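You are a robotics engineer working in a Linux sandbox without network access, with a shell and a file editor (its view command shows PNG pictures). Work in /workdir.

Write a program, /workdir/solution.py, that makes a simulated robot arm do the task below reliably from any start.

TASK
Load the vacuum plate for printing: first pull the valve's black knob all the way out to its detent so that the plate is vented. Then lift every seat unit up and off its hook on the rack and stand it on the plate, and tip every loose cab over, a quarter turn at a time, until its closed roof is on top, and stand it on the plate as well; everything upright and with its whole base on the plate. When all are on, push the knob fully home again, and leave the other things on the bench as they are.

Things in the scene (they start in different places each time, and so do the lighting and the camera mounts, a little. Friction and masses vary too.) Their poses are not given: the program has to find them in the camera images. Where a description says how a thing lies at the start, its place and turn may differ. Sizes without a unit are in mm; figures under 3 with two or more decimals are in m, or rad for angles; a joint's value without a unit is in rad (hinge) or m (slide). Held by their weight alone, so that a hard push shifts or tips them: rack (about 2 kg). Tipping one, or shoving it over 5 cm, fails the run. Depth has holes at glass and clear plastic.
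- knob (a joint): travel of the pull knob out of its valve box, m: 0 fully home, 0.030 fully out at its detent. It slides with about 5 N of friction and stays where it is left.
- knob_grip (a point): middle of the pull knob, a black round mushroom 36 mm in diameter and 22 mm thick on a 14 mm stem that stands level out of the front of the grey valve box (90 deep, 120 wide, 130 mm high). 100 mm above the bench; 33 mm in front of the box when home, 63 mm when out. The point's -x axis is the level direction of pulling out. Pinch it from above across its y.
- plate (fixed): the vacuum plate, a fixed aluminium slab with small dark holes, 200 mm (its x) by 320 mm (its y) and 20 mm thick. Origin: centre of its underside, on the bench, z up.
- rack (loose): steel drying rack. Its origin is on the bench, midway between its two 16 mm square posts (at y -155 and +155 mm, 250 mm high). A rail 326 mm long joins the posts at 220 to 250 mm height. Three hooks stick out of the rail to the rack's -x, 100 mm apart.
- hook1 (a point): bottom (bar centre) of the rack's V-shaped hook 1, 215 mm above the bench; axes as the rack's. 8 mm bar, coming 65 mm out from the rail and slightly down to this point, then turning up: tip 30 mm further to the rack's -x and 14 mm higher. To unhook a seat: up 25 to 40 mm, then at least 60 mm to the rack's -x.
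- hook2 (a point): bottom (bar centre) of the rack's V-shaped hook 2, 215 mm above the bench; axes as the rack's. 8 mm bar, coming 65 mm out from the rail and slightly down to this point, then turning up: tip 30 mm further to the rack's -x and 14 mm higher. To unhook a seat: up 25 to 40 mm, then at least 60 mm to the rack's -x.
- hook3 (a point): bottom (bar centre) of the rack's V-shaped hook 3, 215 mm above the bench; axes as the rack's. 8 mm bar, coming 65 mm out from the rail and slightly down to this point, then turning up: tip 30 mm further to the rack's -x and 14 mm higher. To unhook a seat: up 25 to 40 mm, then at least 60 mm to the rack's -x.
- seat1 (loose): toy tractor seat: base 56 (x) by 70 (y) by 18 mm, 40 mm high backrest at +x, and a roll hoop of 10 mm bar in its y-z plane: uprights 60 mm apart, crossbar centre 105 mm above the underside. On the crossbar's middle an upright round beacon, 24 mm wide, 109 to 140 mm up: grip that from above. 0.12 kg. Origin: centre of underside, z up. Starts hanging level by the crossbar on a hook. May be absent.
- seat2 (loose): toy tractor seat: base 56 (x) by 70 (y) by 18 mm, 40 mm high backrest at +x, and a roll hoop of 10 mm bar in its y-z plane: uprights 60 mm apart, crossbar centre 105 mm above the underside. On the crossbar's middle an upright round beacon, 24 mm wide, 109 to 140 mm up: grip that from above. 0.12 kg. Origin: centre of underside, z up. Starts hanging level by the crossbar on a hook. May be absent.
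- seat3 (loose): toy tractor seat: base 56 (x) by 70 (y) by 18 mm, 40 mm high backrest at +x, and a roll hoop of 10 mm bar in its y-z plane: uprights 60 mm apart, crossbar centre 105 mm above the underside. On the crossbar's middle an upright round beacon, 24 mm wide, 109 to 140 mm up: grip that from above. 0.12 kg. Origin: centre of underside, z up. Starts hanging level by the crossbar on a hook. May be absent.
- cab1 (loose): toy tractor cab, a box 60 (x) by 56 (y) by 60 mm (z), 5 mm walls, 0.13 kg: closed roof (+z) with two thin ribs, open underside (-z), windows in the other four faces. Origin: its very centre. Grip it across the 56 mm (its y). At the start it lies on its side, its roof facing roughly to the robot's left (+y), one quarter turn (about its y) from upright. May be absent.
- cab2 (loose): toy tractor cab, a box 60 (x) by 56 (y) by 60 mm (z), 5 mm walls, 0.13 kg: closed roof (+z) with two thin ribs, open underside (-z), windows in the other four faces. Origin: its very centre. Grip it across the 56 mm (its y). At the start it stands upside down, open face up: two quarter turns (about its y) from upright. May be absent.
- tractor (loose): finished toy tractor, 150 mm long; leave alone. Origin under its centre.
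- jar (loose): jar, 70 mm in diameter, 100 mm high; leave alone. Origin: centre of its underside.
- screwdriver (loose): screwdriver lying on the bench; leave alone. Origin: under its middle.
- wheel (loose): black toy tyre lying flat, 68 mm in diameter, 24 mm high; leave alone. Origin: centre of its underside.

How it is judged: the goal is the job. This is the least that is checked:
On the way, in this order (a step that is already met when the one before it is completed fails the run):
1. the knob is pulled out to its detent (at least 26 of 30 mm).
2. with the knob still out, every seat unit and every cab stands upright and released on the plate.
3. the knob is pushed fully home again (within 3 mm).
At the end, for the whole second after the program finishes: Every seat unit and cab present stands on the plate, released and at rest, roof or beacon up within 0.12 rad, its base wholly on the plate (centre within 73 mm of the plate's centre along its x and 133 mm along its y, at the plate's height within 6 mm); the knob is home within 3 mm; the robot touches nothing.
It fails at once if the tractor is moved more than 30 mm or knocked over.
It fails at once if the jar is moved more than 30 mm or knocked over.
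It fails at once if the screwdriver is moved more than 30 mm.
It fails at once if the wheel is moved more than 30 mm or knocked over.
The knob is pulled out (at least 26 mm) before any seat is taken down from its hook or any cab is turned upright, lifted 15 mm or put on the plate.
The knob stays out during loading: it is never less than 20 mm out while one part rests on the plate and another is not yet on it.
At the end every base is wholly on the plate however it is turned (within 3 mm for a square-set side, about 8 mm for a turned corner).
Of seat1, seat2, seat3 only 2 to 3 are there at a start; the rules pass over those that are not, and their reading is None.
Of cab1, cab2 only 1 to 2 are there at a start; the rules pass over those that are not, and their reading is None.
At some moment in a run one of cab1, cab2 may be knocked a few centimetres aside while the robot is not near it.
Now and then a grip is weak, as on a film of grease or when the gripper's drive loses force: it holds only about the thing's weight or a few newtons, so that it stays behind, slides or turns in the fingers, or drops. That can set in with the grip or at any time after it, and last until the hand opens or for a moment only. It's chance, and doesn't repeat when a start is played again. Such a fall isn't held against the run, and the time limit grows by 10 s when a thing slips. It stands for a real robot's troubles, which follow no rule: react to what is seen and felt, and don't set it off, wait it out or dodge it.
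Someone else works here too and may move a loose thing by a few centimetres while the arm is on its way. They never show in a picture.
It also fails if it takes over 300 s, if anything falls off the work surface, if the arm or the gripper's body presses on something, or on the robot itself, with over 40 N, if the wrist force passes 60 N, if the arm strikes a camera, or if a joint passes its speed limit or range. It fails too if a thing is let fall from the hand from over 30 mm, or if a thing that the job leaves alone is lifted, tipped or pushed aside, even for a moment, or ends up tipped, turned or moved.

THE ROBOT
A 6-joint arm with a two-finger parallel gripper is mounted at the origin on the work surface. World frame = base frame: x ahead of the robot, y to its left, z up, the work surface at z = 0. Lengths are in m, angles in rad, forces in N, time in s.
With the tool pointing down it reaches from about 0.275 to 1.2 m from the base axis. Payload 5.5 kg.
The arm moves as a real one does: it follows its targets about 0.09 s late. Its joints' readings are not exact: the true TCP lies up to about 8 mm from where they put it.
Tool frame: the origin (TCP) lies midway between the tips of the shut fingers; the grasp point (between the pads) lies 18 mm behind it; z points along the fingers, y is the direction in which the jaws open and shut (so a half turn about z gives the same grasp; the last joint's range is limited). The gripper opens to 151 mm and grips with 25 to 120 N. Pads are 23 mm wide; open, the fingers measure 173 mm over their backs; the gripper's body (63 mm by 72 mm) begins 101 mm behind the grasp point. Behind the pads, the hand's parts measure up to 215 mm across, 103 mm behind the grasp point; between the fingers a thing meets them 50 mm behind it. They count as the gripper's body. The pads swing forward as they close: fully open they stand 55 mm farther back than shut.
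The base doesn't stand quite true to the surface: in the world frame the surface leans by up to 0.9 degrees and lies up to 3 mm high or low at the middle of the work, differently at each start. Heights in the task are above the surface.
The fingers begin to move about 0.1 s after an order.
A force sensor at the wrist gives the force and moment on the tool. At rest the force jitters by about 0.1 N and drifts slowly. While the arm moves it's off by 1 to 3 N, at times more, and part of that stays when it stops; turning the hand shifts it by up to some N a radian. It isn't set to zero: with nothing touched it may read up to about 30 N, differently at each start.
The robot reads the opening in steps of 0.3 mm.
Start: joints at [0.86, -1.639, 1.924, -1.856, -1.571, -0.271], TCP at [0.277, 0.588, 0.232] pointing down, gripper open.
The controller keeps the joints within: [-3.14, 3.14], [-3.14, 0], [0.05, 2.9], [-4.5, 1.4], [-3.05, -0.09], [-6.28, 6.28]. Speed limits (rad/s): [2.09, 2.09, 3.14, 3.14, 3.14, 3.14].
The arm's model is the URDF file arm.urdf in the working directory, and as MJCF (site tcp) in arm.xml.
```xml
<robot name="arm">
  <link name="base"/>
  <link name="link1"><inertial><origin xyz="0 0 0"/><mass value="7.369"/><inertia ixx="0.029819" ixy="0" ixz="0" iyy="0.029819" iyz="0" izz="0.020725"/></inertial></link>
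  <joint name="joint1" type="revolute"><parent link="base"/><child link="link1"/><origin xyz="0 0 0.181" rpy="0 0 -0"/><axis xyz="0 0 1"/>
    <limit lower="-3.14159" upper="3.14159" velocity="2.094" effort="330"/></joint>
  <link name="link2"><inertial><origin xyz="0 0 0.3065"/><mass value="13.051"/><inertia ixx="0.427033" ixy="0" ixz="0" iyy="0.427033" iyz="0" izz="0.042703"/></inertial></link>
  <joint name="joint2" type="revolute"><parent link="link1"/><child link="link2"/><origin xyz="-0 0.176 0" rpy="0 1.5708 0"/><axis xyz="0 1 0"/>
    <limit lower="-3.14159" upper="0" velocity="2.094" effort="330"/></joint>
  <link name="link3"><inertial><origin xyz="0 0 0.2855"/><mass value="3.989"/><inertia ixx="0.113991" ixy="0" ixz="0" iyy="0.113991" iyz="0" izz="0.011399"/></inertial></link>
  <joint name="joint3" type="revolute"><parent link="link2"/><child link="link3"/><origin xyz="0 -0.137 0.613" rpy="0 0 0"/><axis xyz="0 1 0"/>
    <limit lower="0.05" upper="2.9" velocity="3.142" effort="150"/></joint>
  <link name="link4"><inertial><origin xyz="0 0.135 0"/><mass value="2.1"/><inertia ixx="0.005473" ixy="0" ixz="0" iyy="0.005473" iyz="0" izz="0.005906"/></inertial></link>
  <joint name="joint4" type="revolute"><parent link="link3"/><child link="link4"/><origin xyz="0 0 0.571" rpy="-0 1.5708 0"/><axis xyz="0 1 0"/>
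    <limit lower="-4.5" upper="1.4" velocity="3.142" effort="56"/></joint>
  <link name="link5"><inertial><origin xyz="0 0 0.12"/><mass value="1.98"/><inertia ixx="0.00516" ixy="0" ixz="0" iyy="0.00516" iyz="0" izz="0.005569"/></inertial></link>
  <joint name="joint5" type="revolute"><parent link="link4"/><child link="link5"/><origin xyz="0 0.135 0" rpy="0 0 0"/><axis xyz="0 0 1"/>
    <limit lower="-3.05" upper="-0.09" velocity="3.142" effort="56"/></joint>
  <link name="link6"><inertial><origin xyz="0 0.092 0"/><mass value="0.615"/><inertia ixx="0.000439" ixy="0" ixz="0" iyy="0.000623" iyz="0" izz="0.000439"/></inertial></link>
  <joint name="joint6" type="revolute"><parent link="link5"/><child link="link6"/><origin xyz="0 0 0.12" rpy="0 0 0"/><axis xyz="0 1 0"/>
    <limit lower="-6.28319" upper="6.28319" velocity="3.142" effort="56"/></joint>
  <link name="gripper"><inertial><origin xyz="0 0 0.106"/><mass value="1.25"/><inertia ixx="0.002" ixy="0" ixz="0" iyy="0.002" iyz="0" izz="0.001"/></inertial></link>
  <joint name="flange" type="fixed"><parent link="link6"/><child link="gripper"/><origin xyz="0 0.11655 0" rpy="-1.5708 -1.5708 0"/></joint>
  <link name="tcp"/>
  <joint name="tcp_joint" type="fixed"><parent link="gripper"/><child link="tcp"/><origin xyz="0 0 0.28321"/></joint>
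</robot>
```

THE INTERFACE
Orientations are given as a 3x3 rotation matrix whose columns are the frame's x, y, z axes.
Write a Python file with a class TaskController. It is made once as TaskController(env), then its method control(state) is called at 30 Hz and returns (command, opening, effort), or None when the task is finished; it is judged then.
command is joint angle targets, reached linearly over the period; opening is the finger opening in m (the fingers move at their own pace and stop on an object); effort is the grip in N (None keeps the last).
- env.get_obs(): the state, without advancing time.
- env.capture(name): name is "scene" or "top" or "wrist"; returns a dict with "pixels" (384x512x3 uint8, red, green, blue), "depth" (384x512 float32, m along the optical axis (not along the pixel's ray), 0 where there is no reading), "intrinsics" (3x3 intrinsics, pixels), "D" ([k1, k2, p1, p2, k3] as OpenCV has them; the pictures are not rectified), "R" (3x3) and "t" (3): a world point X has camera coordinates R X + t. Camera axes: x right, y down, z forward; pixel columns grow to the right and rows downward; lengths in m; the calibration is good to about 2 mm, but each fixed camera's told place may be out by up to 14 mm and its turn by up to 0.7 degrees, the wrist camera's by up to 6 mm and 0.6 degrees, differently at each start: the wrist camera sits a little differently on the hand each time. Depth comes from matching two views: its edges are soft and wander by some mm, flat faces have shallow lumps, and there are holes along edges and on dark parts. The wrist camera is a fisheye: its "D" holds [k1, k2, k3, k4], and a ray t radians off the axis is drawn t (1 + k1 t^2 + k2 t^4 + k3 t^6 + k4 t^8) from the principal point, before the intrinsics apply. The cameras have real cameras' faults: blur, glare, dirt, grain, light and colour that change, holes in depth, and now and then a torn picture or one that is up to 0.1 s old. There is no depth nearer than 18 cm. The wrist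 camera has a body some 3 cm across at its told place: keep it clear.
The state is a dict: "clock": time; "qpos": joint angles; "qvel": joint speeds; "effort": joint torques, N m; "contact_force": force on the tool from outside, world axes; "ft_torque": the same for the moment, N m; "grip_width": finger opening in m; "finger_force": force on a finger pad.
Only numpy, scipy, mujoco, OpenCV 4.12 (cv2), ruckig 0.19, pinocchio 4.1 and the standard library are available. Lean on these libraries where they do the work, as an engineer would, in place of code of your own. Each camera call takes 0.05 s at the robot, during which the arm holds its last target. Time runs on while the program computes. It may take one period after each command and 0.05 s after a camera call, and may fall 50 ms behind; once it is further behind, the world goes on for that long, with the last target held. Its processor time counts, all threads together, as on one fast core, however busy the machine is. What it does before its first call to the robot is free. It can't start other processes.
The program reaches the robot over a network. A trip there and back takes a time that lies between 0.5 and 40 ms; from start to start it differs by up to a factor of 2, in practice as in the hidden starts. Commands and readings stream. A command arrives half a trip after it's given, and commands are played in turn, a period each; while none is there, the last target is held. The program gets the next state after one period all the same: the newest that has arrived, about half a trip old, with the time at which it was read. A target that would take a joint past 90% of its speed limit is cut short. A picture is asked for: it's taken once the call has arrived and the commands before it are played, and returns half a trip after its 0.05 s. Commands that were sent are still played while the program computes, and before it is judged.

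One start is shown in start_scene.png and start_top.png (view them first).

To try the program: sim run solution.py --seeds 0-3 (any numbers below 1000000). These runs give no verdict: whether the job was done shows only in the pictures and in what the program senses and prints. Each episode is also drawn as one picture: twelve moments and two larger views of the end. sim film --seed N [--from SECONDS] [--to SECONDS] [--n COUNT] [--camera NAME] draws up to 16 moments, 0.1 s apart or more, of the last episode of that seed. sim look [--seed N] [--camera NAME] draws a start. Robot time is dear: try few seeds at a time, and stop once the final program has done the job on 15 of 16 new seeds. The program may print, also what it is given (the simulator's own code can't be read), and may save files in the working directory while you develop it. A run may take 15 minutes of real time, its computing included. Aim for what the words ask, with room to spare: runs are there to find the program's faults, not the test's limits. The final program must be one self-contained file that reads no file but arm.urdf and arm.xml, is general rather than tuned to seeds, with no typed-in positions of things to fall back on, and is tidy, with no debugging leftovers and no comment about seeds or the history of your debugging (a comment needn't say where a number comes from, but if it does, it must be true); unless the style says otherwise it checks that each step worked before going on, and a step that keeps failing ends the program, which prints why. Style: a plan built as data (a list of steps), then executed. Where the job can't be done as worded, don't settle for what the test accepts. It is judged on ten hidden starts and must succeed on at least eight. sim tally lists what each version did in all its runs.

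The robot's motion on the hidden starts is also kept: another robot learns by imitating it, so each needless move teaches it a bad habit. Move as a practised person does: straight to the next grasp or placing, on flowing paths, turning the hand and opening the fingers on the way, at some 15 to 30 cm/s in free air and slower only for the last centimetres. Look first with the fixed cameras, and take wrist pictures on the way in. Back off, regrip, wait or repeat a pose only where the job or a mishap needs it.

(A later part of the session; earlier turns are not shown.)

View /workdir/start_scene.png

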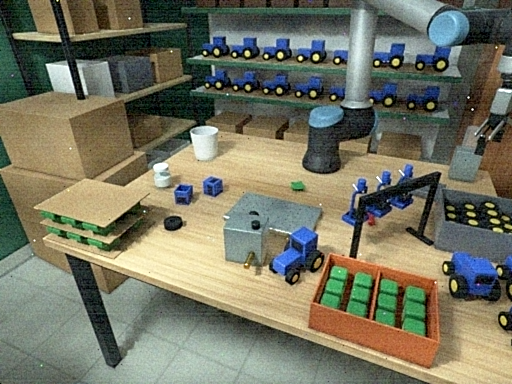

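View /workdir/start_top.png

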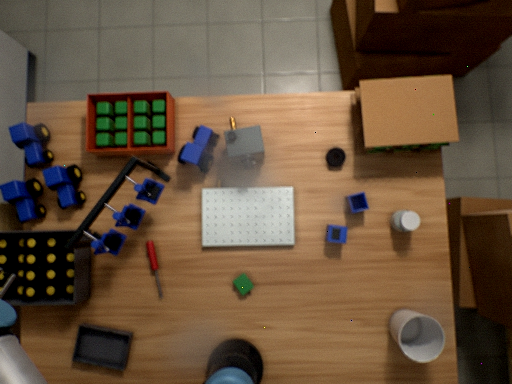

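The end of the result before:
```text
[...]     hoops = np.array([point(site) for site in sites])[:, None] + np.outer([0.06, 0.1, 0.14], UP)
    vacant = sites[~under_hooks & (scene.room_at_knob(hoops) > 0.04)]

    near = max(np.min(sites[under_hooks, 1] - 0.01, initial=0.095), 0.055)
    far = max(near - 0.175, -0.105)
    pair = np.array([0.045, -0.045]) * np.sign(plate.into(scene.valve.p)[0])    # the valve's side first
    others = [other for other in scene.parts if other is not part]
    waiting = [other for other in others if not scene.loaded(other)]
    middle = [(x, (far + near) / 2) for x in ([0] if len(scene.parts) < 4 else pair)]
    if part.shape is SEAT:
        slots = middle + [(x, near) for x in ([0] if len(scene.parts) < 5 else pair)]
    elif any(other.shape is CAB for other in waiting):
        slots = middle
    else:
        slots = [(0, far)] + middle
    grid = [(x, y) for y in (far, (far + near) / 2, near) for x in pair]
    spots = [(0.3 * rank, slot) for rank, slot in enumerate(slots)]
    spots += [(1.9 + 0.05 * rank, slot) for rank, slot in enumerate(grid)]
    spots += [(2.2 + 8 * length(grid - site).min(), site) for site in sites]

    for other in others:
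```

View /workdir/dev/m.png

```bash
cd /workdir; sed -n 1050,1500p solution.py
```

```bash
cd /workdir; sed -n 1500,2000p solution.py
```

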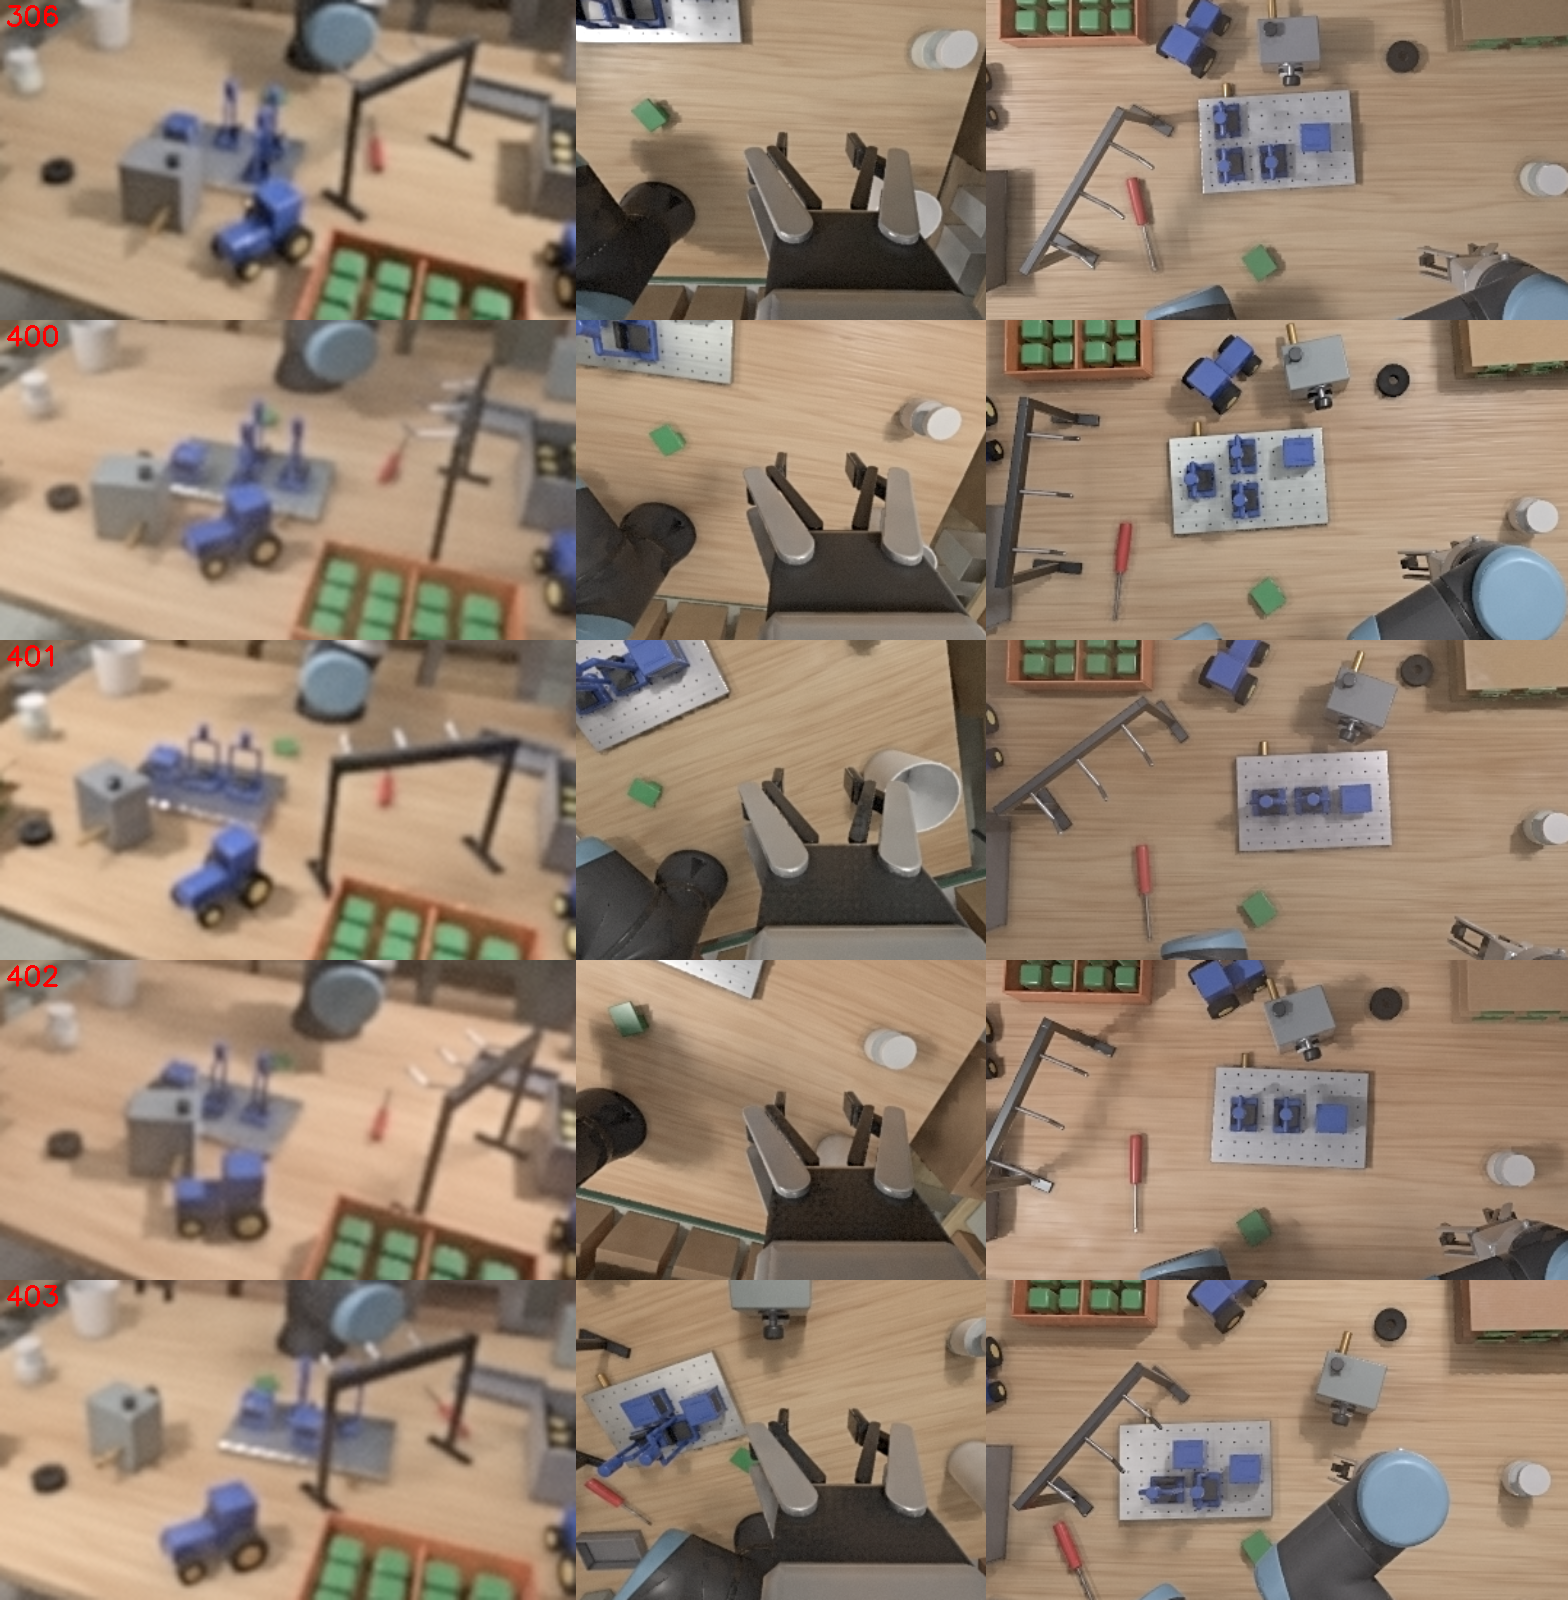

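```text
    for other in others:
        if other not in waiting:
            vacant = apart_from(vacant, plate.into(other.middle)[:2])
    return [(cost + 3 * max(len(waiting) - capacity(apart_from(vacant, site)), 0), point(site)) for cost, site in spots]


def bench_spots(scene, part):
    """(cost, point) for places near the part on which it would rest flat."""
    spots = []
    for x, y in itertools.product(np.linspace(-1, 1, 7) * (0.12 if part.shape is CAB else 0.24), repeat=2):
        point = part.middle * [1, 1, 0] + [x, y, 0]
        if abs(scene.plate_margin(point)) > (0.05 if part.shape is CAB else 0.09):
            spots.append((12 * np.hypot(x, y), point + UP * scene.support(point)))
    return spots


def setting_pose(part, grip, point, yaw, pitch):
    """The hand pose that rests the held part, at `grip` in the hand, on the point."""
    pose = np.array([0, 0, 0, yaw, pitch])
    outline = (hand_frame(pose) @ grip).out(part.shape.outline)
    low, high = outline.min(axis=0), outline.max(axis=0)
    return shifted(pose, point - np.append((low + high)[:2] / 2, low[2]))


def choose_place(scene, part, grip, grasp, present):
    """(point, hand pose) to set the held part down: on the plate if it can come upright there."""
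    pitch, upright = setting_pitch(part, present)
    clearance = scene.surroundings(but=part)
    load = as_spheres(grip.out(part.shape.outline))
    next_hold = grip.out(BEACON_GRIP if part.shape is SEAT else np.zeros(3))[None]
    frame = hand_frame(np.append(present[:4], pitch)) @ grip
    next_pitch = 0.0 if upright else -np.sign(righting_turn(frame, present[3])) * QUARTER / 2
    others = np.array([other.middle for other in scene.parts if other is not part and not other.lost] + [10 * UP])
    others = others[others[:, 2] < 0.12]

    def best_of(spots, yaws, final):
        hand = hand_spheres(release_opening(grasp, final))

        def clearance_of(option):
            pose = setting_pose(part, grip, *option, pitch)
            above = [shifted(pose, UP * height) for height in (0.009, 0.04, 0.075)]
            regrip = np.append(set_at(pose, next_hold)[0, 0], [pose[3], next_pitch])
            regrips = [] if final else [regrip * [1, 1, 1, 1, 0]] + way_in(part.shape, regrip)[::2]
            room = clearance([pose] + above[1:] + regrips, hand, floor=False).min()
            if room > TIGHT:
                room = min(room, clearance(above, load, floor=False).min() - 0.006)
            points = set_at(pose, load[:, :3])[0]
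            if final and room > TIGHT:
                room = min(room, scene.plate_margin(points).min() - 0.008, scene.room_at_knob(points) - 0.005)
            return room

        free = [(cost, point) for cost, point in spots if np.all(length(others[:, :2] - point[:2]) > 0.066)]
        return first_clear([(cost + 0.8 * abs(yaw - present[3]), (point, yaw)) for cost, point in free
                            for yaw in yaws if abs(yaw) < MAX_YAW], clearance_of)

    square = present[3] + wrap(heading(scene.plate.R[:, 0]) - heading(frame.R[:, 0]), QUARTER)
    choice = best_of(plate_spots(scene, part), square + QUARTER * np.arange(-2, 3), True) if upright else None
    swings = np.array([0, -0.4, 0.4, -0.8, 0.8, -1.5, 1.5, -2.3, 2.3])
    choice = choice or best_of(bench_spots(scene, part), present[3] + swings, False)
    return None if choice is None else (choice[0], setting_pose(part, grip, *choice, pitch))


# ---------------------------------------------------------------- motion

CRUISE = 0.30          # m/s in free air
NEAR = 0.12            # m/s for the last centimetres
CREEP = 0.012          # m/s where a stiff contact is expected
ACCELERATION = 0.8
PATH_MARGIN = 0.025


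def rounded(corners):
    """Closely spaced points along a polyline whose corners are rounded off."""
    points = [corners[0]]
    for point in corners[1:]:
        if length(point - points[-1]) > 1e-4:
            points.append(point)
    t = np.linspace(0, 1, 24)[:, None]
    curve = [points[0][None]]
    for before, corner, after in zip(points, points[1:], points[2:]):
        entry, leave = (corner + (end - corner) * min(0.5, 0.16 / length(end - corner)) for end in (before, after))
        curve.append((1 - t) ** 2 * entry + 2 * t * (1 - t) * corner + t ** 2 * leave)
    curve = np.vstack(curve + [corners[-1][None]])
    along = np.append(0, np.cumsum(length(np.diff(curve, axis=0))))
    even = np.linspace(0, along[-1], 200)
    return np.column_stack([np.interp(even, along, column) for column in curve.T]), even


def eased(share, first, last):
    share = np.clip((share - first) / (last - first), 0, 1)
    return share * share * (3 - 2 * share)


def lay_path(start, goal, via=(), turn_after=0.0, turn_before=0.0, straighten=False):
    """Hand poses from start to goal round the via points, turning the hand on the way.

    With `straighten` the hand points down while it swings about the vertical.
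    """
    points, along = rounded([start[:3], *via, goal[:3]])
    total = max(along[-1], 1e-6)
    share = eased(np.linspace(0, 1, len(points)), min(turn_after / total, 0.25), 1 - min(turn_before / total, 0.6))
    if not straighten:
        return np.column_stack([points, start[3:] + share[:, None] * (goal[3:] - start[3:])])
    yaw = start[3] + eased(share, 0.05, 0.85) * (goal[3] - start[3])
    return np.column_stack([points, yaw, start[4] * (1 - eased(share, 0, 0.35)) + goal[4] * eased(share, 0.6, 1)])


def clear_exit(pose, lift, clearance, spheres):
    """The shifts that raise the hand by `lift`: straight up, or after coming out from under something."""
    low = 0.016 * UP
    asides = [(0.0, np.zeros(3))] + [(1.5 + 10 * distance, rot_z(pose[3] + k * np.pi / 4)[:, 0] * distance)
                                     for distance in (0.04, 0.08, 0.14) for k in range(8)]

    def clearance_of(aside):
        shifts = [low + share * aside for share in np.linspace(0, 1, 2 + int(length(aside) / 0.025))[1:]]
        shifts += [0.75 * aside + height * UP for height in (0.035, 0.055, 0.08, 0.11, 0.15)]
        return clearance([shifted(pose, shift) for shift in shifts], spheres).min() - 0.004

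    aside = first_clear(asides, clearance_of)
    return [low, low + aside, aside + low + lift * UP] if aside is not None and aside.any() else [lift * UP]


def route(start, leave, enter, goal, clearance, spheres):
    """The lowest clear path that leaves by the shifts `leave` and comes in along `enter`."""
    out = [start[:3] + shift for shift in leave]
    high_start, high_end = out[-1], goal[:3] + 1.35 * enter
    fixed = 0.7 * length(np.diff([start[:3], *out], axis=0)).sum(), 0.6 * length(enter)
    best, best_slack = None, -np.inf
    for straighten, rise in itertools.product((False, True), (0, 0.02, 0.04, 0.07, 0.1, 0.14, 0.18, 0.23, 0.3)):
        if best_slack > (-0.008 if straighten else 0):
            break
        level = min(high_start[2], high_end[2]) + rise
        crest = [np.append(point[:2], max(point[2], level)) for point in (high_start, high_end)]
        via = [*out, *crest, high_end, goal[:3] + 0.65 * enter]
        poses = lay_path(start, goal, via, min(fixed[0], 0.06), 1.1 * length(enter), straighten)
        along = np.append(0, np.cumsum(length(np.diff(poses[:, :3], axis=0))))
        free = np.minimum(along - fixed[0], along[-1] - along - fixed[1])
        checked = thinned(np.flatnonzero(free >= min(0, free.max())), 12 + int(along[-1] / 0.03))
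        gaps = clearance(poses[checked], spheres)
        slack = np.min(gaps - np.clip(0.004 + 0.1 * free[checked], 0, PATH_MARGIN))
        if slack > best_slack + 0.002:
            best, best_slack = poses, slack
    if best_slack < -0.015:
        raise Blocked("there is no clear way for the hand")
    return best


class Track:
    """Plays a path: brisk in free air, slower in bends, at its ends and before a contact."""

    def __init__(self, poses, slow_start=0.0, slow_end=0.0, creep=0.0, speed=CRUISE, moving=0.0):
        steps = np.diff(poses, axis=0)
        centre, swing, axis = (np.diff(values, axis=0) for values in wrist_of(poses)[:3])
        effort = 1e-7 + np.max([length(steps * [1, 1, 1, 0.17, 0.22]), 0.6 * length(centre),
                                0.25 * np.abs(swing), 0.2 * length(axis)], axis=0)
        effort = np.append(0, np.cumsum(effort))
        even = np.linspace(0, effort[-1], 20 + int(effort[-1] / 0.001))
        self.poses = np.column_stack([np.interp(even, effort, column) for column in poses.T])
        along = np.append(0, np.cumsum(length(np.diff(self.poses[:, :3], axis=0))))
        self.left = along[-1] - along

        bend = ndimage.gaussian_filter1d(np.gradient(self.poses[:, :3], even, axis=0), 6 * 0.001 / even[1],
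                                         axis=0, order=1, mode="nearest") / even[1]
        limit = np.minimum(speed, np.sqrt(1.0 / (length(bend) + 1e-6)))
        limit[(along < slow_start) | (self.left < slow_end)] = np.minimum(
            NEAR, limit[(along < slow_start) | (self.left < slow_end)])
        limit[self.left < creep] = CREEP
        ramp = 2 * ACCELERATION * even
        squared = np.minimum(np.minimum.accumulate(limit ** 2 - ramp) + ramp,
                             np.minimum.accumulate((limit ** 2 + ramp)[::-1])[::-1] - ramp)
        self.speeds = np.sqrt(np.maximum(squared, CREEP ** 2))
        self.times = np.append(0, np.cumsum(even[1] / self.speeds[1:]))

        self.clock = ruckig.Ruckig(1, PERIOD)
        self.now, self.next = ruckig.InputParameter(1), ruckig.OutputParameter(1)
        self.now.current_velocity = [min(moving / self.speeds[0], 1.0)]
        self.now.target_position = [self.times[-1]]
        self.now.max_velocity, self.now.max_acceleration, self.now.max_jerk = [1.0], [4.0], [40.0]
        self.finished = False

    def _at(self, values):
        return np.interp(self.now.current_position[0], self.times, values)

    @property
    def distance_left(self):
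        return self._at(self.left)

    @property
    def speed(self):
        return self._at(self.speeds) * self.now.current_velocity[0]

    def brake(self):
        self.now.control_interface = ruckig.ControlInterface.Velocity

    def advance(self):
        self.finished = self.clock.update(self.now, self.next) != ruckig.Result.Working
        self.next.pass_to_input(self.now)
        return np.array([self._at(column) for column in self.poses.T])


class Kinematics:
    def __init__(self):
        self.model = mujoco.MjModel.from_xml_path("arm.xml")
        self.data = mujoco.MjData(self.model)

    def forward(self, joints):
        """The TCP's frame."""
        self.data.qpos[:] = joints
        mujoco.mj_kinematics(self.model, self.data)
        return Frame(self.data.site_xmat[0].reshape(3, 3).copy(), self.data.site_xpos[0].copy())

    def inverse(self, tcp, joints):
        """The joint angles for a TCP frame close to that of the given ones."""
        jacobian = np.zeros((6, 6))
        for _ in range(3):
            now = self.forward(joints)
            mujoco.mj_comPos(self.model, self.data)
            mujoco.mj_jacSite(self.model, self.data, jacobian[:3], jacobian[3:], 0)
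            error = np.append(tcp.p - now.p, Rotation.from_matrix(tcp.R @ now.R.T).as_rotvec())
            joints = joints + np.linalg.solve(jacobian, error)
        return np.clip(joints, self.model.jnt_range[:, 0] + 0.02, self.model.jnt_range[:, 1] - 0.02)


class Robot:
    """The arm, hand and cameras in the bench frame. Its generators yield one command a period."""

    def __init__(self, env):
        self.env, self.kinematics = env, Kinematics()
        self.lenses, self.camera_shifts = {}, {"top": np.zeros(3), "scene": np.zeros(3)}
        self.pad_offsets = []
        self.shift, self.bench = np.zeros(3), np.zeros(3)    # base frame less bench frame; bench plane
        self.state = self.joints = self.pose = self.opening = self.mount = self.rest_force = None
        self.track = self.held_width = self.plate = None
        self.faltered = False
        self.finger_forces = deque([0.0], maxlen=2)

    def start(self, state):
        self.state, self.joints, self.opening = state, np.array(state["qpos"]), state["grip_width"]
        self.rest_force = np.array(state["contact_force"])
        self.pose = self.measured_pose()

    def _to_base(self, point):
        return self.shift + UP * (self.bench[:2] @ point[:2] + self.bench[2])

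    def measured_pose(self):
        tcp = self.kinematics.forward(self.state["qpos"])
        point = tcp.p - GRASP_BEHIND_TCP * tcp.R[:, 2]
        yaw = heading(tcp.R[:, 1]) + QUARTER
        yaw = wrap(yaw) if self.pose is None else self.pose[3] + wrap(yaw - self.pose[3])
        x, _, z = rot_z(-yaw) @ tcp.R[:, 2]
        return np.append(point - self._to_base(point), [yaw, np.arctan2(-x, -z)])

    def bench_change(self, view, near):
        return view.bench_at(near) - self.bench[:2] @ near[:2] - self.bench[2]

    def register(self, view, near, shift=np.zeros(3)):
        """Take the bench's height near a place from a wrist view, and move the frame by `shift`."""
        change = self.bench_change(view, near)
        self.bench[2] += change
        self.shift = self.shift + shift
        self.pose = shifted(self.pose, -shift - UP * change)
        self.track = None

    def look(self, name, count=1):
        shots = [self.env.capture(name) for _ in range(count)]
        shot = merged(shots) if count > 1 else shots[0]
        if name not in self.lenses:
            self.lenses[name] = Lens(shot)
        camera = Frame(np.array(shot["R"]), np.array(shot["t"])).inverse()
        if name != "wrist":
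            view = View(shot, self.lenses[name], camera.moved(self.camera_shifts[name]), self.plate)
            hand = hand_spheres(self.state["grip_width"])
            view.cut_out(hand_frame(self.measured_pose()).out(hand[:, :3]), hand[:, 3] + 0.012)
            return view
        if self.mount is None:
            self.mount = camera.inverse() @ self.kinematics.forward(self.state["qpos"])
        return self._wrist_view(shot, self.lenses[name], camera)

    def _wrist_view(self, shot, lens, camera):
        """The view corrected by where the pads appear in it, and with the fingers cut out."""
        width = self.state["grip_width"]
        depth = np.array(shot["depth"])
        close = np.nonzero((depth > 0) & (depth < 0.27))
        points = self.mount.into(lens.rays[close] * depth[close][:, None])
        if 0.045 < width < 0.11 and self.held_width is None and abs(width - self.opening) < 0.001:
            offset = pad_offset(points, width)
            if offset is not None:
                self.pad_offsets.append(offset)
        offset = np.median(self.pad_offsets, axis=0) if self.pad_offsets else np.zeros(3)
        x, y, z = (points - offset).T
        finger = (np.abs(x) < 0.026) & (np.abs(np.abs(y) - width / 2 - 0.02) < 0.022) & (z < 0.012 - pad_swing(width))
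        depth[close[0][finger], close[1][finger]] = 0
        tcp = camera @ self.mount
        view = View(dict(shot, depth=depth), lens, camera.moved(-tcp.R @ offset - self.shift), self.plate)
        grasp_point = tcp.p - GRASP_BEHIND_TCP * tcp.R[:, 2] - self.shift
        view.hand = Frame(tcp.R, grasp_point - UP * view.bench_at(grasp_point))
        return view

    @property
    def force(self):
        """The force on the tool over what it has read lately."""
        return self.state["contact_force"] - self.rest_force

    def follow(self, poses, **pace):
        self.track = Track(poses, **pace)

    def tick(self, settle=0.08):
        """One period: move on along the track, if any. `settle` is how fast the force's zero follows."""
        if self.track is not None:
            self.pose = self.track.advance()
            if self.track.finished:
                self.track = None
        hand = hand_frame(self.pose)
        tcp = hand.moved(self._to_base(hand.p) + GRASP_BEHIND_TCP * hand.R[:, 2])
        self.joints = self.kinematics.inverse(tcp, self.joints)
        self.rest_force += settle * self.force
        yield self.joints, self.opening, GRIP
        self.finger_forces.append(self.state["finger_force"])

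    def wait(self, seconds):
        for _ in range(round(seconds / PERIOD)):
            yield from self.tick()

    def halt(self):
        if self.track is not None:
            self.track.brake()
        while self.track is not None:
            yield from self.tick()

    def yield_to_contact(self, relief):
        """Stop where the arm is, which is short of its last target, and ease off by `relief`."""
        self.track = None
        self.pose = shifted(self.measured_pose(), relief * self.force / length(self.force))

    @property
    def slipped(self):
        return self.held_width is not None and self.state["grip_width"] < self.held_width - 0.005

    @property
    def grip_is_weak(self):
        return max(self.finger_forces) < 0.6 * GRIP

    @property
    def supported(self):
        return self.force[2] > 3.0

    def run(self, until=0.0, stop=None):
        """Go on until that far from the track's end, or until `stop` holds; say whether it did."""
        while self.track is not None and (not until or self.track.distance_left > until):
            yield from self.tick(settle=0.08 if stop is None else 0.03)
            if self.slipped:
                raise Mishap("it slipped out of the fingers")
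            if stop is not None and stop():
                return True
            if self.held_width is not None and self.grip_is_weak and not self.faltered:
                self.faltered = True
                raise Mishap("the grip faltered")
            if length(self.force) > 11:
                self.yield_to_contact(0.002)
                yield from self.wait(0.2)
                raise Blocked("the hand met something")
        return False

    def give_way(self, free):
        """Move a little with the force, along the directions that the matrix `free` keeps."""
        force = free @ self.force
        force *= max(1 - 1.5 / max(length(force), 1e-9), 0)
        self.pose = shifted(self.pose, np.clip(force * 1.0e-5, -0.0003, 0.0003))

    def close(self, width, free=None):
        """Shut the fingers on a thing of about this width, giving way along `free` if it is fixed."""
        self.opening = 0.0
        widths = deque(maxlen=3)
        for _ in range(45):
            yield from self.tick(settle=0.0)
            if free is not None:
                self.give_way(free)
            widths.append(self.state["grip_width"])
            stalled = len(widths) == 3 and np.ptp(widths) < 0.0004 and widths[-1] < width + 0.007
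            if stalled and (free is None or length(free @ self.force) < 12):
                break
        if abs(widths[-1] - width) > 0.007:
            raise Mishap(f"the fingers shut to {widths[-1] * 1000:.0f} mm, not {width * 1000:.0f} mm")
        if self.grip_is_weak:
            raise Mishap("the grip is weak")
        self.held_width, self.faltered = widths[-1], False

    def release(self, opening):
        self.opening, self.held_width = opening, None
        for _ in range(25):
            yield from self.tick(settle=0.3)
            if self.state["grip_width"] > opening - 0.005:
                return
        raise Mishap("the fingers do not open")


# ---------------------------------------------------------------- the job

Step = namedtuple("Step", "action part turns", defaults=(None, None))    # turns: still needed after it

MAX_SETBACKS = 6
TIME_LIMIT = 280.0


class TaskController:
    def __init__(self, env):
        self.robot = Robot(env)
        self.scene = self.program = None
        self.leave = [0.05 * UP]      # shifts by which the hand has to leave its present place
        self.held = self.grip = self.grasp = None
        self.just_taken = False
        self.false_alarm = False      # a part that seemed out of place has been found in order
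        self.knob_state = "home"
        self.knob_view = None         # gives the bench's height as the arm finds it at the knob

    def control(self, state):
        if self.program is None:
            self.robot.start(state)
            self.program = self.execute()
        self.robot.state = state
        return next(self.program, None)

    def say(self, text):
        print(f"{self.robot.state['clock']:6.1f} s  {text}")

    def build_plan(self):
        """The steps that lead from the present state of things to the finished job."""
        scene = self.scene
        if scene is None:
            return [Step("survey")]
        left = sorted((part for part in scene.parts if part is self.held or not scene.loaded(part)), key=self.rank)
        plan = [Step("pull_knob")] if left and self.knob_state != "out" else []
        for part in left:
            if part.lost:
                return plan + [Step("find", part)]
            for turns in range(max(part.turns, 1) - 1, -1, -1):
                if part is not self.held or plan:
                    plan.append(Step("pick", part))
                plan.append(Step("put_down", part, turns))
        if left or self.knob_state != "home":
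            plan += [Step("check_plate"), Step("push_knob")]
        return plan + [Step("withdraw")]

    def rank(self, part):
        """Cabs go before seats, whose hoops would be in the way of the tilted hand."""
        if part is self.held or part.lost:
            return (0, part.lost, 0, 0)
        blocked = not part.hanging and choose_grasp(self.scene, part, self.robot.pose) is None
        start = self.scene.plate.p if part.hanging else self.scene.knob.p
        return (1 + blocked, part.hanging, part.shape is SEAT, length(part.middle - start))
```

```text

    def execute(self):
        setbacks = Counter()
        plan = deque(self.build_plan())
        while plan:
            step = plan.popleft()
            title = step.action.replace("_", " ") + (f": {step.part.name}" if step.part else "")
            self.say(title)
            try:
                yield from getattr(self, step.action)(*filter(None, [step.part]))
                if step.turns is not None and step.turns != step.part.turns:
                    raise Mishap(f"it now needs {step.part.turns} more quarter turns, not {step.turns}")
            except Mishap as mishap:
                self.say(f"{title}: {mishap}")
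                yield from self.robot.halt()
                setbacks[title] += 1
                if setbacks[title] >= MAX_SETBACKS or self.robot.state["clock"] > TIME_LIMIT:
                    self.say(f"giving up: '{title}' has failed {setbacks[title]} times, last because {mishap}")
                    return
                if self.held is not None and self.robot.slipped:
                    self.held.lost, self.held = True, None
                    self.robot.held_width, self.leave = None, [0.02 * UP]
                plan.clear()
            if not plan and (step.action != "withdraw" or not self.finished):
                plan.extend(self.build_plan())
        self.say("done")

    @property
    def finished(self):
        return self.knob_state == "home" and all(self.scene.loaded(part) for part in self.scene.parts)

    # ---- moving about

    def head_for(self, goal, enter, opening):
        """Start along a clear path that comes in to the goal from `enter` away."""
        robot = self.robot
        spheres = hand_spheres(min(max(opening, robot.state["grip_width"]), 0.1))
        if self.held is not None:
            spheres = np.vstack([spheres, as_spheres(self.grip.out(self.held.shape.outline))])
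        poses = route(robot.pose, self.leave, enter, goal, self.scene.surroundings(but=self.held), spheres)
        robot.follow(poses, slow_start=0.4 * length(self.leave[0]), slow_end=length(enter))
        self.leave = [0.02 * UP]

    def come_in(self, goal, enter, speed, creep=0.0):
        """Bend the rest of the approach to a corrected goal; `speed` is the hand's present one."""
        start = self.robot.pose
        line = enter / length(enter)
        height = (start[:3] - goal[:3]) @ line
        straight = min(0.6 * length(enter), 0.75 * height)
        via = [start[:3] - 0.1 * (height - straight) * line]
        via += [goal[:3] + share * straight * line for share in (1.1, 0.7)]
        self.robot.follow(lay_path(start, goal, via, 0.0, straight), speed=NEAR, moving=speed, creep=creep)

    def sight(self, measure, near):
        """Take wrist pictures, without stopping, until `measure` makes something of one.

        An old picture shows the bench too low while the hand descends, so a picture
        in which the bench is lower than expected is weighed against a second.
        """
        robot = self.robot
        for _ in range(3):
            view = robot.look("wrist")
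            yield from robot.tick()
            if robot.bench_change(view, near) < -0.004:
                view = max(view, robot.look("wrist"), key=lambda candidate: candidate.bench_at(near))
                yield from robot.tick()
            result = measure(view)
            yield from robot.tick()
            if result is not None:
                return view, result, 0.0 if robot.track is None else robot.track.speed
            yield from robot.halt()
        return view, None, 0.0

    # ---- the steps

    def survey(self):
        """Find everything with the fixed cameras."""
        robot = self.robot
        robot.look("wrist")
        top = robot.look("top", 3)
        scene = Scene(top)
        side = robot.look("scene")
        valve = find_valve(side)
        if valve is not None and length(valve.p - scene.valve.p) < 0.06:
            robot.camera_shifts["scene"] = scene.valve.p - valve.p
        robot.bench[:2] = (top.bench[:2] + side.bench[:2]) / 2
        robot.bench[2] = -robot.bench[:2] @ scene.plate.p[:2]
        robot.pose = robot.measured_pose()
        self.scene, robot.plate = scene, scene.plate
        self.say("found " + ", ".join(f"{part.name} ({part.turns} turns)" for part in scene.parts))
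        yield from ()

    def measure_valve(self, view):
        """(box, knob in the box's frame or None) as this wrist view has them, or None."""
        cloud = view.around(self.scene.valve.p, 0.125)
        top = cloud[(np.abs(cloud[:, 2] - VALVE_TOP - 0.004) < 0.011) & (cloud[:, 3] < 2 * BLUE)]
        valve = find_slab(top, VALVE_SIZE, cell=0.003)
        if valve is None:
            return None
        if valve.R[:, 0] @ self.scene.valve.R[:, 0] < 0:
            valve = valve.turned(rot_z(np.pi), valve.p)
        gap = VALVE.distance(valve.into(cloud[:, :3]))
        rim = np.abs(valve.into(cloud[:, :3])[:, :2]) > VALVE_SIZE / 2 - 0.004
        valve = settle(view, cloud[(np.abs(gap) < 0.005) & rim.any(axis=1) & (cloud[:, 2] > 0.02)], VALVE, valve, LEVEL)
        return valve, find_knob(view, valve)

    def take_knob(self):
        """Bring the fingers round the knob. Its box is the landmark that ties the arm to the top camera."""
        robot, scene = self.robot, self.scene
        enter = 0.1 * UP
        if self.knob_view is not None:
            robot.register(self.knob_view, scene.knob.p)
        self.head_for(scene.knob_grasp(scene.knob_travel), enter, KNOB_OPENING)
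        yield from robot.run(until=robot.track.distance_left - 0.03)
        robot.opening = KNOB_OPENING
        if self.knob_state != "out":
            yield from robot.run(until=length(enter))
            view, seen, speed = yield from self.sight(self.measure_valve, scene.knob.p)
            if seen is None:
                raise Mishap("the wrist camera does not see the valve box")
            valve, knob = seen
            robot.register(view, valve.p, valve.p - scene.valve.p)
            scene.valve = Frame(valve.R, scene.valve.p)
            if knob is not None and self.knob_state == "unknown":
                scene.knob_travel = float(np.clip(KNOB_HOME[0] - knob[0], 0, KNOB_TRAVEL))
            self.come_in(scene.knob_grasp(scene.knob_travel), enter, speed)
        self.leave = [0.06 * UP]
        yield from robot.run()

    def centre_on_knob(self):
        """The knob is fixed and the arm is stiff: make sure, at rest, that it is midway between the pads."""
        robot, scene = self.robot, self.scene
        view = self.knob_view = robot.look("wrist")
        knob = find_knob(view, scene.valve)
        if knob is None:
            return
        error = (scene.valve.out(knob) - scene.knob.p) * [1, 1, 0]
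        robot.register(view, scene.knob.p, error)
        goal = scene.knob_grasp(scene.knob_travel)
        x, y, z = np.abs(scene.valve.R.T @ (goal[:3] - robot.pose[:3]))
        if y > 0.0012 or max(x, z) > 0.004:
            robot.follow(lay_path(robot.pose, goal))
            yield from robot.run()

    def slide_knob(self, target):
        """Grip the knob, slide it until its end stop is felt, let go and see where it is."""
        robot, scene = self.robot, self.scene
        axis = scene.valve.R[:, 0] * (-1 if target else 1)
        sideways = np.eye(3) - np.outer(axis, axis)
        to_go = abs(target - scene.knob_travel)
        yield from self.centre_on_knob()
        self.knob_state = "unknown"
        try:
            yield from robot.close(KNOB_WIDTH, sideways)
            start, speed, stopped = robot.measured_pose()[:3], 0.0, False
            while not stopped and not robot.slipped:
                left = to_go - (robot.pose[:3] - start) @ axis
                if left < -0.007:
                    break
                speed = min(speed + 0.3 * PERIOD, 0.06, np.sqrt(0.009 ** 2 + 0.4 * max(left - 0.001, 0)))
                robot.pose = shifted(robot.pose, speed * PERIOD * axis)
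                robot.give_way(sideways)
                yield from robot.tick(settle=0.0)
                stopped = -robot.force @ axis > (13 if left < 0.003 else 30)
            robot.pose = robot.measured_pose()
            moved = (robot.pose[:3] - start) @ axis
            scene.knob_travel = float(np.clip(scene.knob_travel + (moved if target else -moved), 0, KNOB_TRAVEL))
        finally:
            robot.opening, robot.held_width = KNOB_OPENING, None
        yield from robot.release(KNOB_OPENING)
        knob = find_knob(robot.look("wrist"), scene.valve)
        travel = None if knob is None else KNOB_HOME[0] - knob[0]
        self.say(f"knob moved {moved * 1000:.1f} mm" + (", end stop felt" if stopped else "")
                 + ("" if travel is None else f", seen {travel * 1000:.1f} mm out"))
        seen_short = travel is not None and (target - travel if target else travel) > 0.004
        if not stopped or moved < to_go - 0.003 or seen_short:
            raise Mishap("the knob is not at its end stop")
        scene.knob_travel, self.knob_state = target, "out" if target else "home"

    def pull_knob(self):
        yield from self.take_knob()
        yield from self.slide_knob(KNOB_TRAVEL)

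    def push_knob(self):
        yield from self.take_knob()
        if not self.false_alarm:    # from here the arm hides much of the plate
            self.inspect_plate()
        yield from self.slide_knob(0.0)

    def measure_part(self, view, part):
        scene = self.scene
        if part.hanging:
            return scene.locate_hanging(view, part)
        if part.shape is SEAT:
            return scene.confirm(view, part, FREE) or scene.locate(view, part, 0.16)
        trust = 0.02 if part.doubtful else 0.05
        return scene.locate(view, part, 0.13, trust) or scene.confirm(view, part, least=0.7)

    def approach(self, part, grasp):
        """Bring the fingers round the part; return the grasp as corrected by a wrist picture on the way in.

        If the picture calls for quite another grasp, the hand comes in afresh and takes a better one.
        """
        robot, scene = self.robot, self.scene
        creep = 0.035 if part.doubtful and part.shape is SEAT and not part.hanging else 0.0
        for _ in range(4):
            self.head_for(grasp.pose, grasp.enter, grasp.opening)
            yield from robot.run(until=robot.track.distance_left - 0.03)
            robot.opening = grasp.opening
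            yield from robot.run(until=length(grasp.enter))
            view, frame, speed = yield from self.sight(lambda view: self.measure_part(view, part), part.middle)
            if frame is None:
                part.lost = True
                raise Mishap("it is no longer there")
            part.frame, part.doubtful = frame, False
            if scene.loaded(part):
                self.false_alarm = True
                raise Mishap("it stands on the plate after all")
            scene.note_strangers(view, part.middle)
            yield from robot.tick()
            planned, grasp = grasp, self.grasp_for(part, grasp.pose)
            change = np.abs(grasp.pose - planned.pose)
            if length(change[:3]) < 0.05 and change[3:].max() < 0.6:
                robot.register(view, part.middle)
                robot.opening = grasp.opening
                self.come_in(grasp.pose, grasp.enter, speed, creep)
                self.leave = [0.5 * grasp.enter]
                yield from robot.run()
                return grasp
            yield from robot.halt()
        raise Mishap("the pictures of it do not agree")

    def pick(self, part):
        """Take hold of the part; while the fingers close, the top camera checks the plate."""
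        robot = self.robot
        grasp = self.grasp_for(part)
        between_fingers = length(grasp.pose[:3] - robot.pose[:3]) < 0.02 and abs(grasp.pose[3] - robot.pose[3]) < 0.12
        try:
            if between_fingers:
                robot.follow(lay_path(robot.pose, grasp.pose))
                yield from robot.run()
            else:
                grasp = yield from self.approach(part, grasp)
        except Blocked:
            part.blocked.append(grasp.pose)
            raise

        robot.opening = 0.0
        yield from robot.tick()
        disturbed, _ = self.review_plate(["top"])
        try:
            yield from robot.close(grasp.width)
        except Mishap:
            yield from robot.release(grasp.opening)
            part.lost = True
            raise
        self.take_up(part, grasp)
        if disturbed:
            raise Mishap(f"{disturbed[0].name} is no longer in its place on the plate")

    def grasp_for(self, part, present=None):
        grasp = choose_grasp(self.scene, part, self.robot.pose if present is None else present)
        if grasp is None:
            part.lost = True
            raise Mishap("there is no room for the hand round it")
        return grasp

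    def take_up(self, part, grasp):
        """Note the part as held: the pads have centred it and squared it to themselves."""
        hand = hand_frame(self.robot.pose)
        grip = hand.inverse() @ part.frame
        if part.shape is CAB:
            across = grip.R[:, np.abs(grip.R[1]).argmax()]
            squaring = Rotation.align_vectors([0, np.sign(across[1]), 0], across)[0].as_matrix()
            grip = Frame(squaring @ grip.R, grip.p * [1, 0, 1])
        self.held, self.grip, self.grasp, self.just_taken = part, grip, grasp, True

    def way_out(self, part, lift):
        """The shifts that take the held part off its support, or up and off its hook."""
        rack = self.scene.rack
        x, y, z = rack.into(part.frame.p) - HANGING_PLACES[1]
        if not (part.hanging and -0.045 < x < 0.05 and abs(y) < 0.14):
            lift = max(min(lift, 0.2 - part.middle[2]), 0.005)
            load = as_spheres(self.grip.out(thinned(part.shape.skin, 200)))
            spheres = np.vstack([hand_spheres(self.grasp.width), load])
            return clear_exit(self.robot.pose, lift, self.scene.surroundings(but=part), spheres)
        return [max(0.037 - z, 0.001) * UP - (x + distance) * (distance > 0) * rack.R[:, 0]
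                for distance in (0, 0.046, 0.08)]

    def measure_grip(self, view):
        """Where the held part sits in the hand, or None."""
        part = self.held
        frame = view.hand @ self.grip
        cloud = view.around(frame.out(part.shape.middle), 0.085)
        cloud = cloud[(cloud[:, 2] > frame.out(part.shape.outline)[:, 2].min() - 0.035)]
        cloud = self.scene.unexplained(thinned(cloud, 2000), part)
        cloud = cloud[np.abs(view.hand.into(cloud[:, :3])[:, 1]) < (0.032 if part.shape is CAB else 0.045)]
        if len(cloud) < 80:
            return None
        x, y, z = view.hand.R.T
        freedoms = np.array([[*x, 0, 0, 0], [*z, 0, 0, 0], [0, 0, 0, *y]])
        if part.shape is SEAT:
            freedoms = np.vstack([freedoms, [0, 0, 0, *frame.R[:, 2]], [*y, 0, 0, 0]])
        score, found = best_fit(view, cloud, part.shape, [frame], freedoms)
        if score < 0.7:
            slipped = list(slipped_frames(part.shape, frame, view.hand, cloud))
            other = best_fit(view, cloud, part.shape, slipped, freedoms, 3)
            if other[0] > score + 0.1:
                score, found = other
        unmoved = length(found.p - frame.p) < 0.006 and np.trace(found.R @ frame.R.T) > 2.99
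        return view.hand.inverse() @ found if score > (0.5 if unmoved else 0.7) else None

    def place_for(self, part, present):
        part.frame = hand_frame(present) @ self.grip
        place = choose_place(self.scene, part, self.grip, self.grasp, present)
        if place is None:
            raise Mishap("there is no room to set it down")
        return place

    def put_down(self, part):
        """Carry the held part, turning it towards upright, and lower it until it is felt to rest."""
        robot, scene = self.robot, self.scene
        resumed, self.just_taken = not self.just_taken, False
        if resumed:
            yield from self.take_stock(part)
        point, goal = self.place_for(part, robot.pose)
        enter = (0.08 if point[2] or resumed else 0.028) * UP
        try:
            self.leave = self.way_out(part, 0.07 if resumed else 0.04)
            self.head_for(goal, enter, self.grasp.width)
            if not resumed:
                yield from self.lift_off(part)
            yield from robot.run(until=length(enter))
            view, grip, speed = yield from self.sight(self.measure_grip, point)
            self.grip = grip or self.grip
            if grip and point[2] and self.place_is_taken(view, part, goal):
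                robot.track = None
                raise Mishap("something has come into its place")
            part.frame = hand_frame(goal) @ self.grip
            pitch, upright = setting_pitch(part, goal)
            if abs(pitch - goal[4]) > 0.3:
                raise Mishap("it has turned in the fingers")
            robot.register(view, point)
            goal = setting_pose(part, self.grip, point, goal[3], pitch)
            self.come_in(shifted(goal, -0.006 * UP), enter, speed, creep=0.009 if grip else 0.06)
            yield from robot.run(until=0.035 if grip else 0.06)
            touched = yield from robot.run(stop=lambda: robot.supported)
        finally:
            part.frame = hand_frame(robot.pose) @ self.grip
        if touched:
            robot.yield_to_contact(0.0001)
        yield from self.let_go(release_opening(self.grasp, upright and point[2] > 0))
        part.frame = rested(part.shape, part.frame, point[2])
        view = robot.look("wrist")
        beyond_doubt = 0.8 if part.shape is CAB else 0.6    # a cab looks much alike from all sides
        frame = scene.confirm(view, part, least=beyond_doubt) or scene.locate(view, part, 0.1, trust=0.05)
        if frame is None:
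            part.lost = True
            raise Mishap("it is not where it was set down")
        part.frame, part.doubtful = frame, False
        if upright and not scene.loaded(part):
            raise Mishap("it does not stand on the plate")

    def take_stock(self, part):
        """After a mishap, see how the part sits in the hand; let go if it has slid down on to its support."""
        view = self.robot.look("wrist")
        before, self.grip = self.grip, self.measure_grip(view) or self.grip
        part.frame = view.hand @ self.grip
        height = part.frame.out(part.shape.outline)[:, 2].min() - self.scene.support(part.middle)
        if length(self.grip.p - before.p) > 0.01 and height < 0.008:
            yield from self.let_go(self.grasp.opening)
            part.lost = True
            raise Mishap("it has stayed behind")

    def place_is_taken(self, view, part, goal):
        """Whether the view shows something new where the held part is about to come down."""
        part.frame = view.hand @ self.grip
        self.scene.note_strangers(view, goal[:3])
        strangers = self.scene.strangers[self.scene.strangers[:, 2] < 0.09]
        outline = (hand_frame(goal) @ self.grip).out(part.shape.outline)
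        return np.sum(cKDTree(outline[:, :2]).query(strangers[:, :2])[0] < 0.008) > 20

    def lift_off(self, part):
        """Start to carry the part; if the grip is felt to fail meanwhile, lower it again and let go."""
        robot = self.robot
        origin = robot.pose
        weak = yield from robot.run(until=robot.track.distance_left - 0.03, stop=lambda: robot.grip_is_weak)
        if weak:
            robot.faltered = True
            yield from robot.halt()
            robot.follow(lay_path(robot.pose, origin, [np.append(origin[:2], robot.pose[2])]), speed=0.03)
            if (yield from robot.run(stop=lambda: robot.supported)):
                robot.yield_to_contact(0.0001)
            yield from self.let_go(self.grasp.opening)
            part.lost = True
            raise Mishap("the grip went weak")

    def let_go(self, opening):
        part, self.held = self.held, None
        self.leave = [(0.07 if part.shape is CAB else 0.05) * UP]
        yield from self.robot.release(opening)

    def review_plate(self, cameras):
        """Look again at the cabs and at the plate.

        Returns the parts that were in order and are not now, and the cabs that no camera shows.
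        """
        scene, robot = self.scene, self.robot
        placed = [part for part in scene.parts if part is not self.held and scene.loaded(part)]
        unseen = [part for part in scene.parts if (part in placed or part.shape is CAB and not part.lost)
                  and length(part.middle[:2] - robot.pose[:2]) > 0.05]
        for camera in cameras:
            if unseen:
                view = robot.look(camera)
                trust = 0.3 if camera == "scene" else 0.07
                unseen = [part for part in unseen if not scene.review(view, part, trust)]
        return [part for part in placed if not scene.loaded(part)], [part for part in unseen if part.shape is CAB]

    def inspect_plate(self):
        """Make sure that nothing has left its place; say whether every cab could be seen."""
        disturbed, hidden = self.review_plate(["top", "scene", "wrist"])
        if disturbed:
            raise Mishap(f"{disturbed[0].name} is no longer in its place on the plate")
        return not hidden

    def stand_aside(self, point, swing):
        """Take the arm out of the top camera's view of the point, by this angle about the base."""
        robot = self.robot
        aside = rot_z(heading(point) + swing) @ [0.5, 0, 0.27]
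        self.head_for(np.append(aside, [robot.pose[3], 0.0]), 0.005 * UP, robot.opening)
        yield from robot.run()
        yield from robot.wait(0.2)    # the arm comes to rest later than its targets

    def withdraw(self):
        """Leave the plate on the side away from the rack, and look at all that is on it."""
        plate = self.scene.plate.p
        yield from self.stand_aside(plate, 0.7 * np.sign(heading(plate) - heading(self.scene.rack.p)))
        if not self.inspect_plate():
            raise Mishap("no camera shows every cab")

    def check_plate(self):
        if not self.inspect_plate():
            yield from self.withdraw()

    def find(self, part):
        """Look for a part that has fallen or gone; if it is hidden, move the arm out of the way."""
        robot, scene = self.robot, self.scene
        robot.opening = max(robot.opening, 0.07)
        scene.strangers = np.empty((0, 3))
        yield from robot.wait(0.4)
        for attempt in range(2):
            for camera in ("wrist", "top", "scene"):
                view = robot.look(camera)
                frame = self.find_on_hook(view, part) or scene.locate(view, part, 0.4)
                if frame is not None:
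                    part.frame, part.lost, part.doubtful = frame, False, True
                    self.say(f"{part.name} is at {np.round(frame.p, 3)}, {part.turns} turns from upright")
                    return
                yield from robot.tick()
            if attempt == 0:
                yield from self.stand_aside(part.middle, 0.6 * np.sign(heading(scene.plate.p) - heading(part.middle)))
        raise Mishap("no camera shows it")

    def find_on_hook(self, view, part):
        if part.shape is not SEAT:
            return None
        scene = self.scene
        taken = [seat.frame.p for seat in scene.parts if seat.hanging and not seat.lost]
        for beacon in find_beacons(view.around(scene.rack.p, 0.2)):
            if all(length(beacon[:2] - place[:2]) > 0.05 for place in taken):
                score, frame = recognise_hanging(view, beacon, heading(scene.rack.R[:, 0]))
                if score > 0.5:
                    return frame
        return None
```

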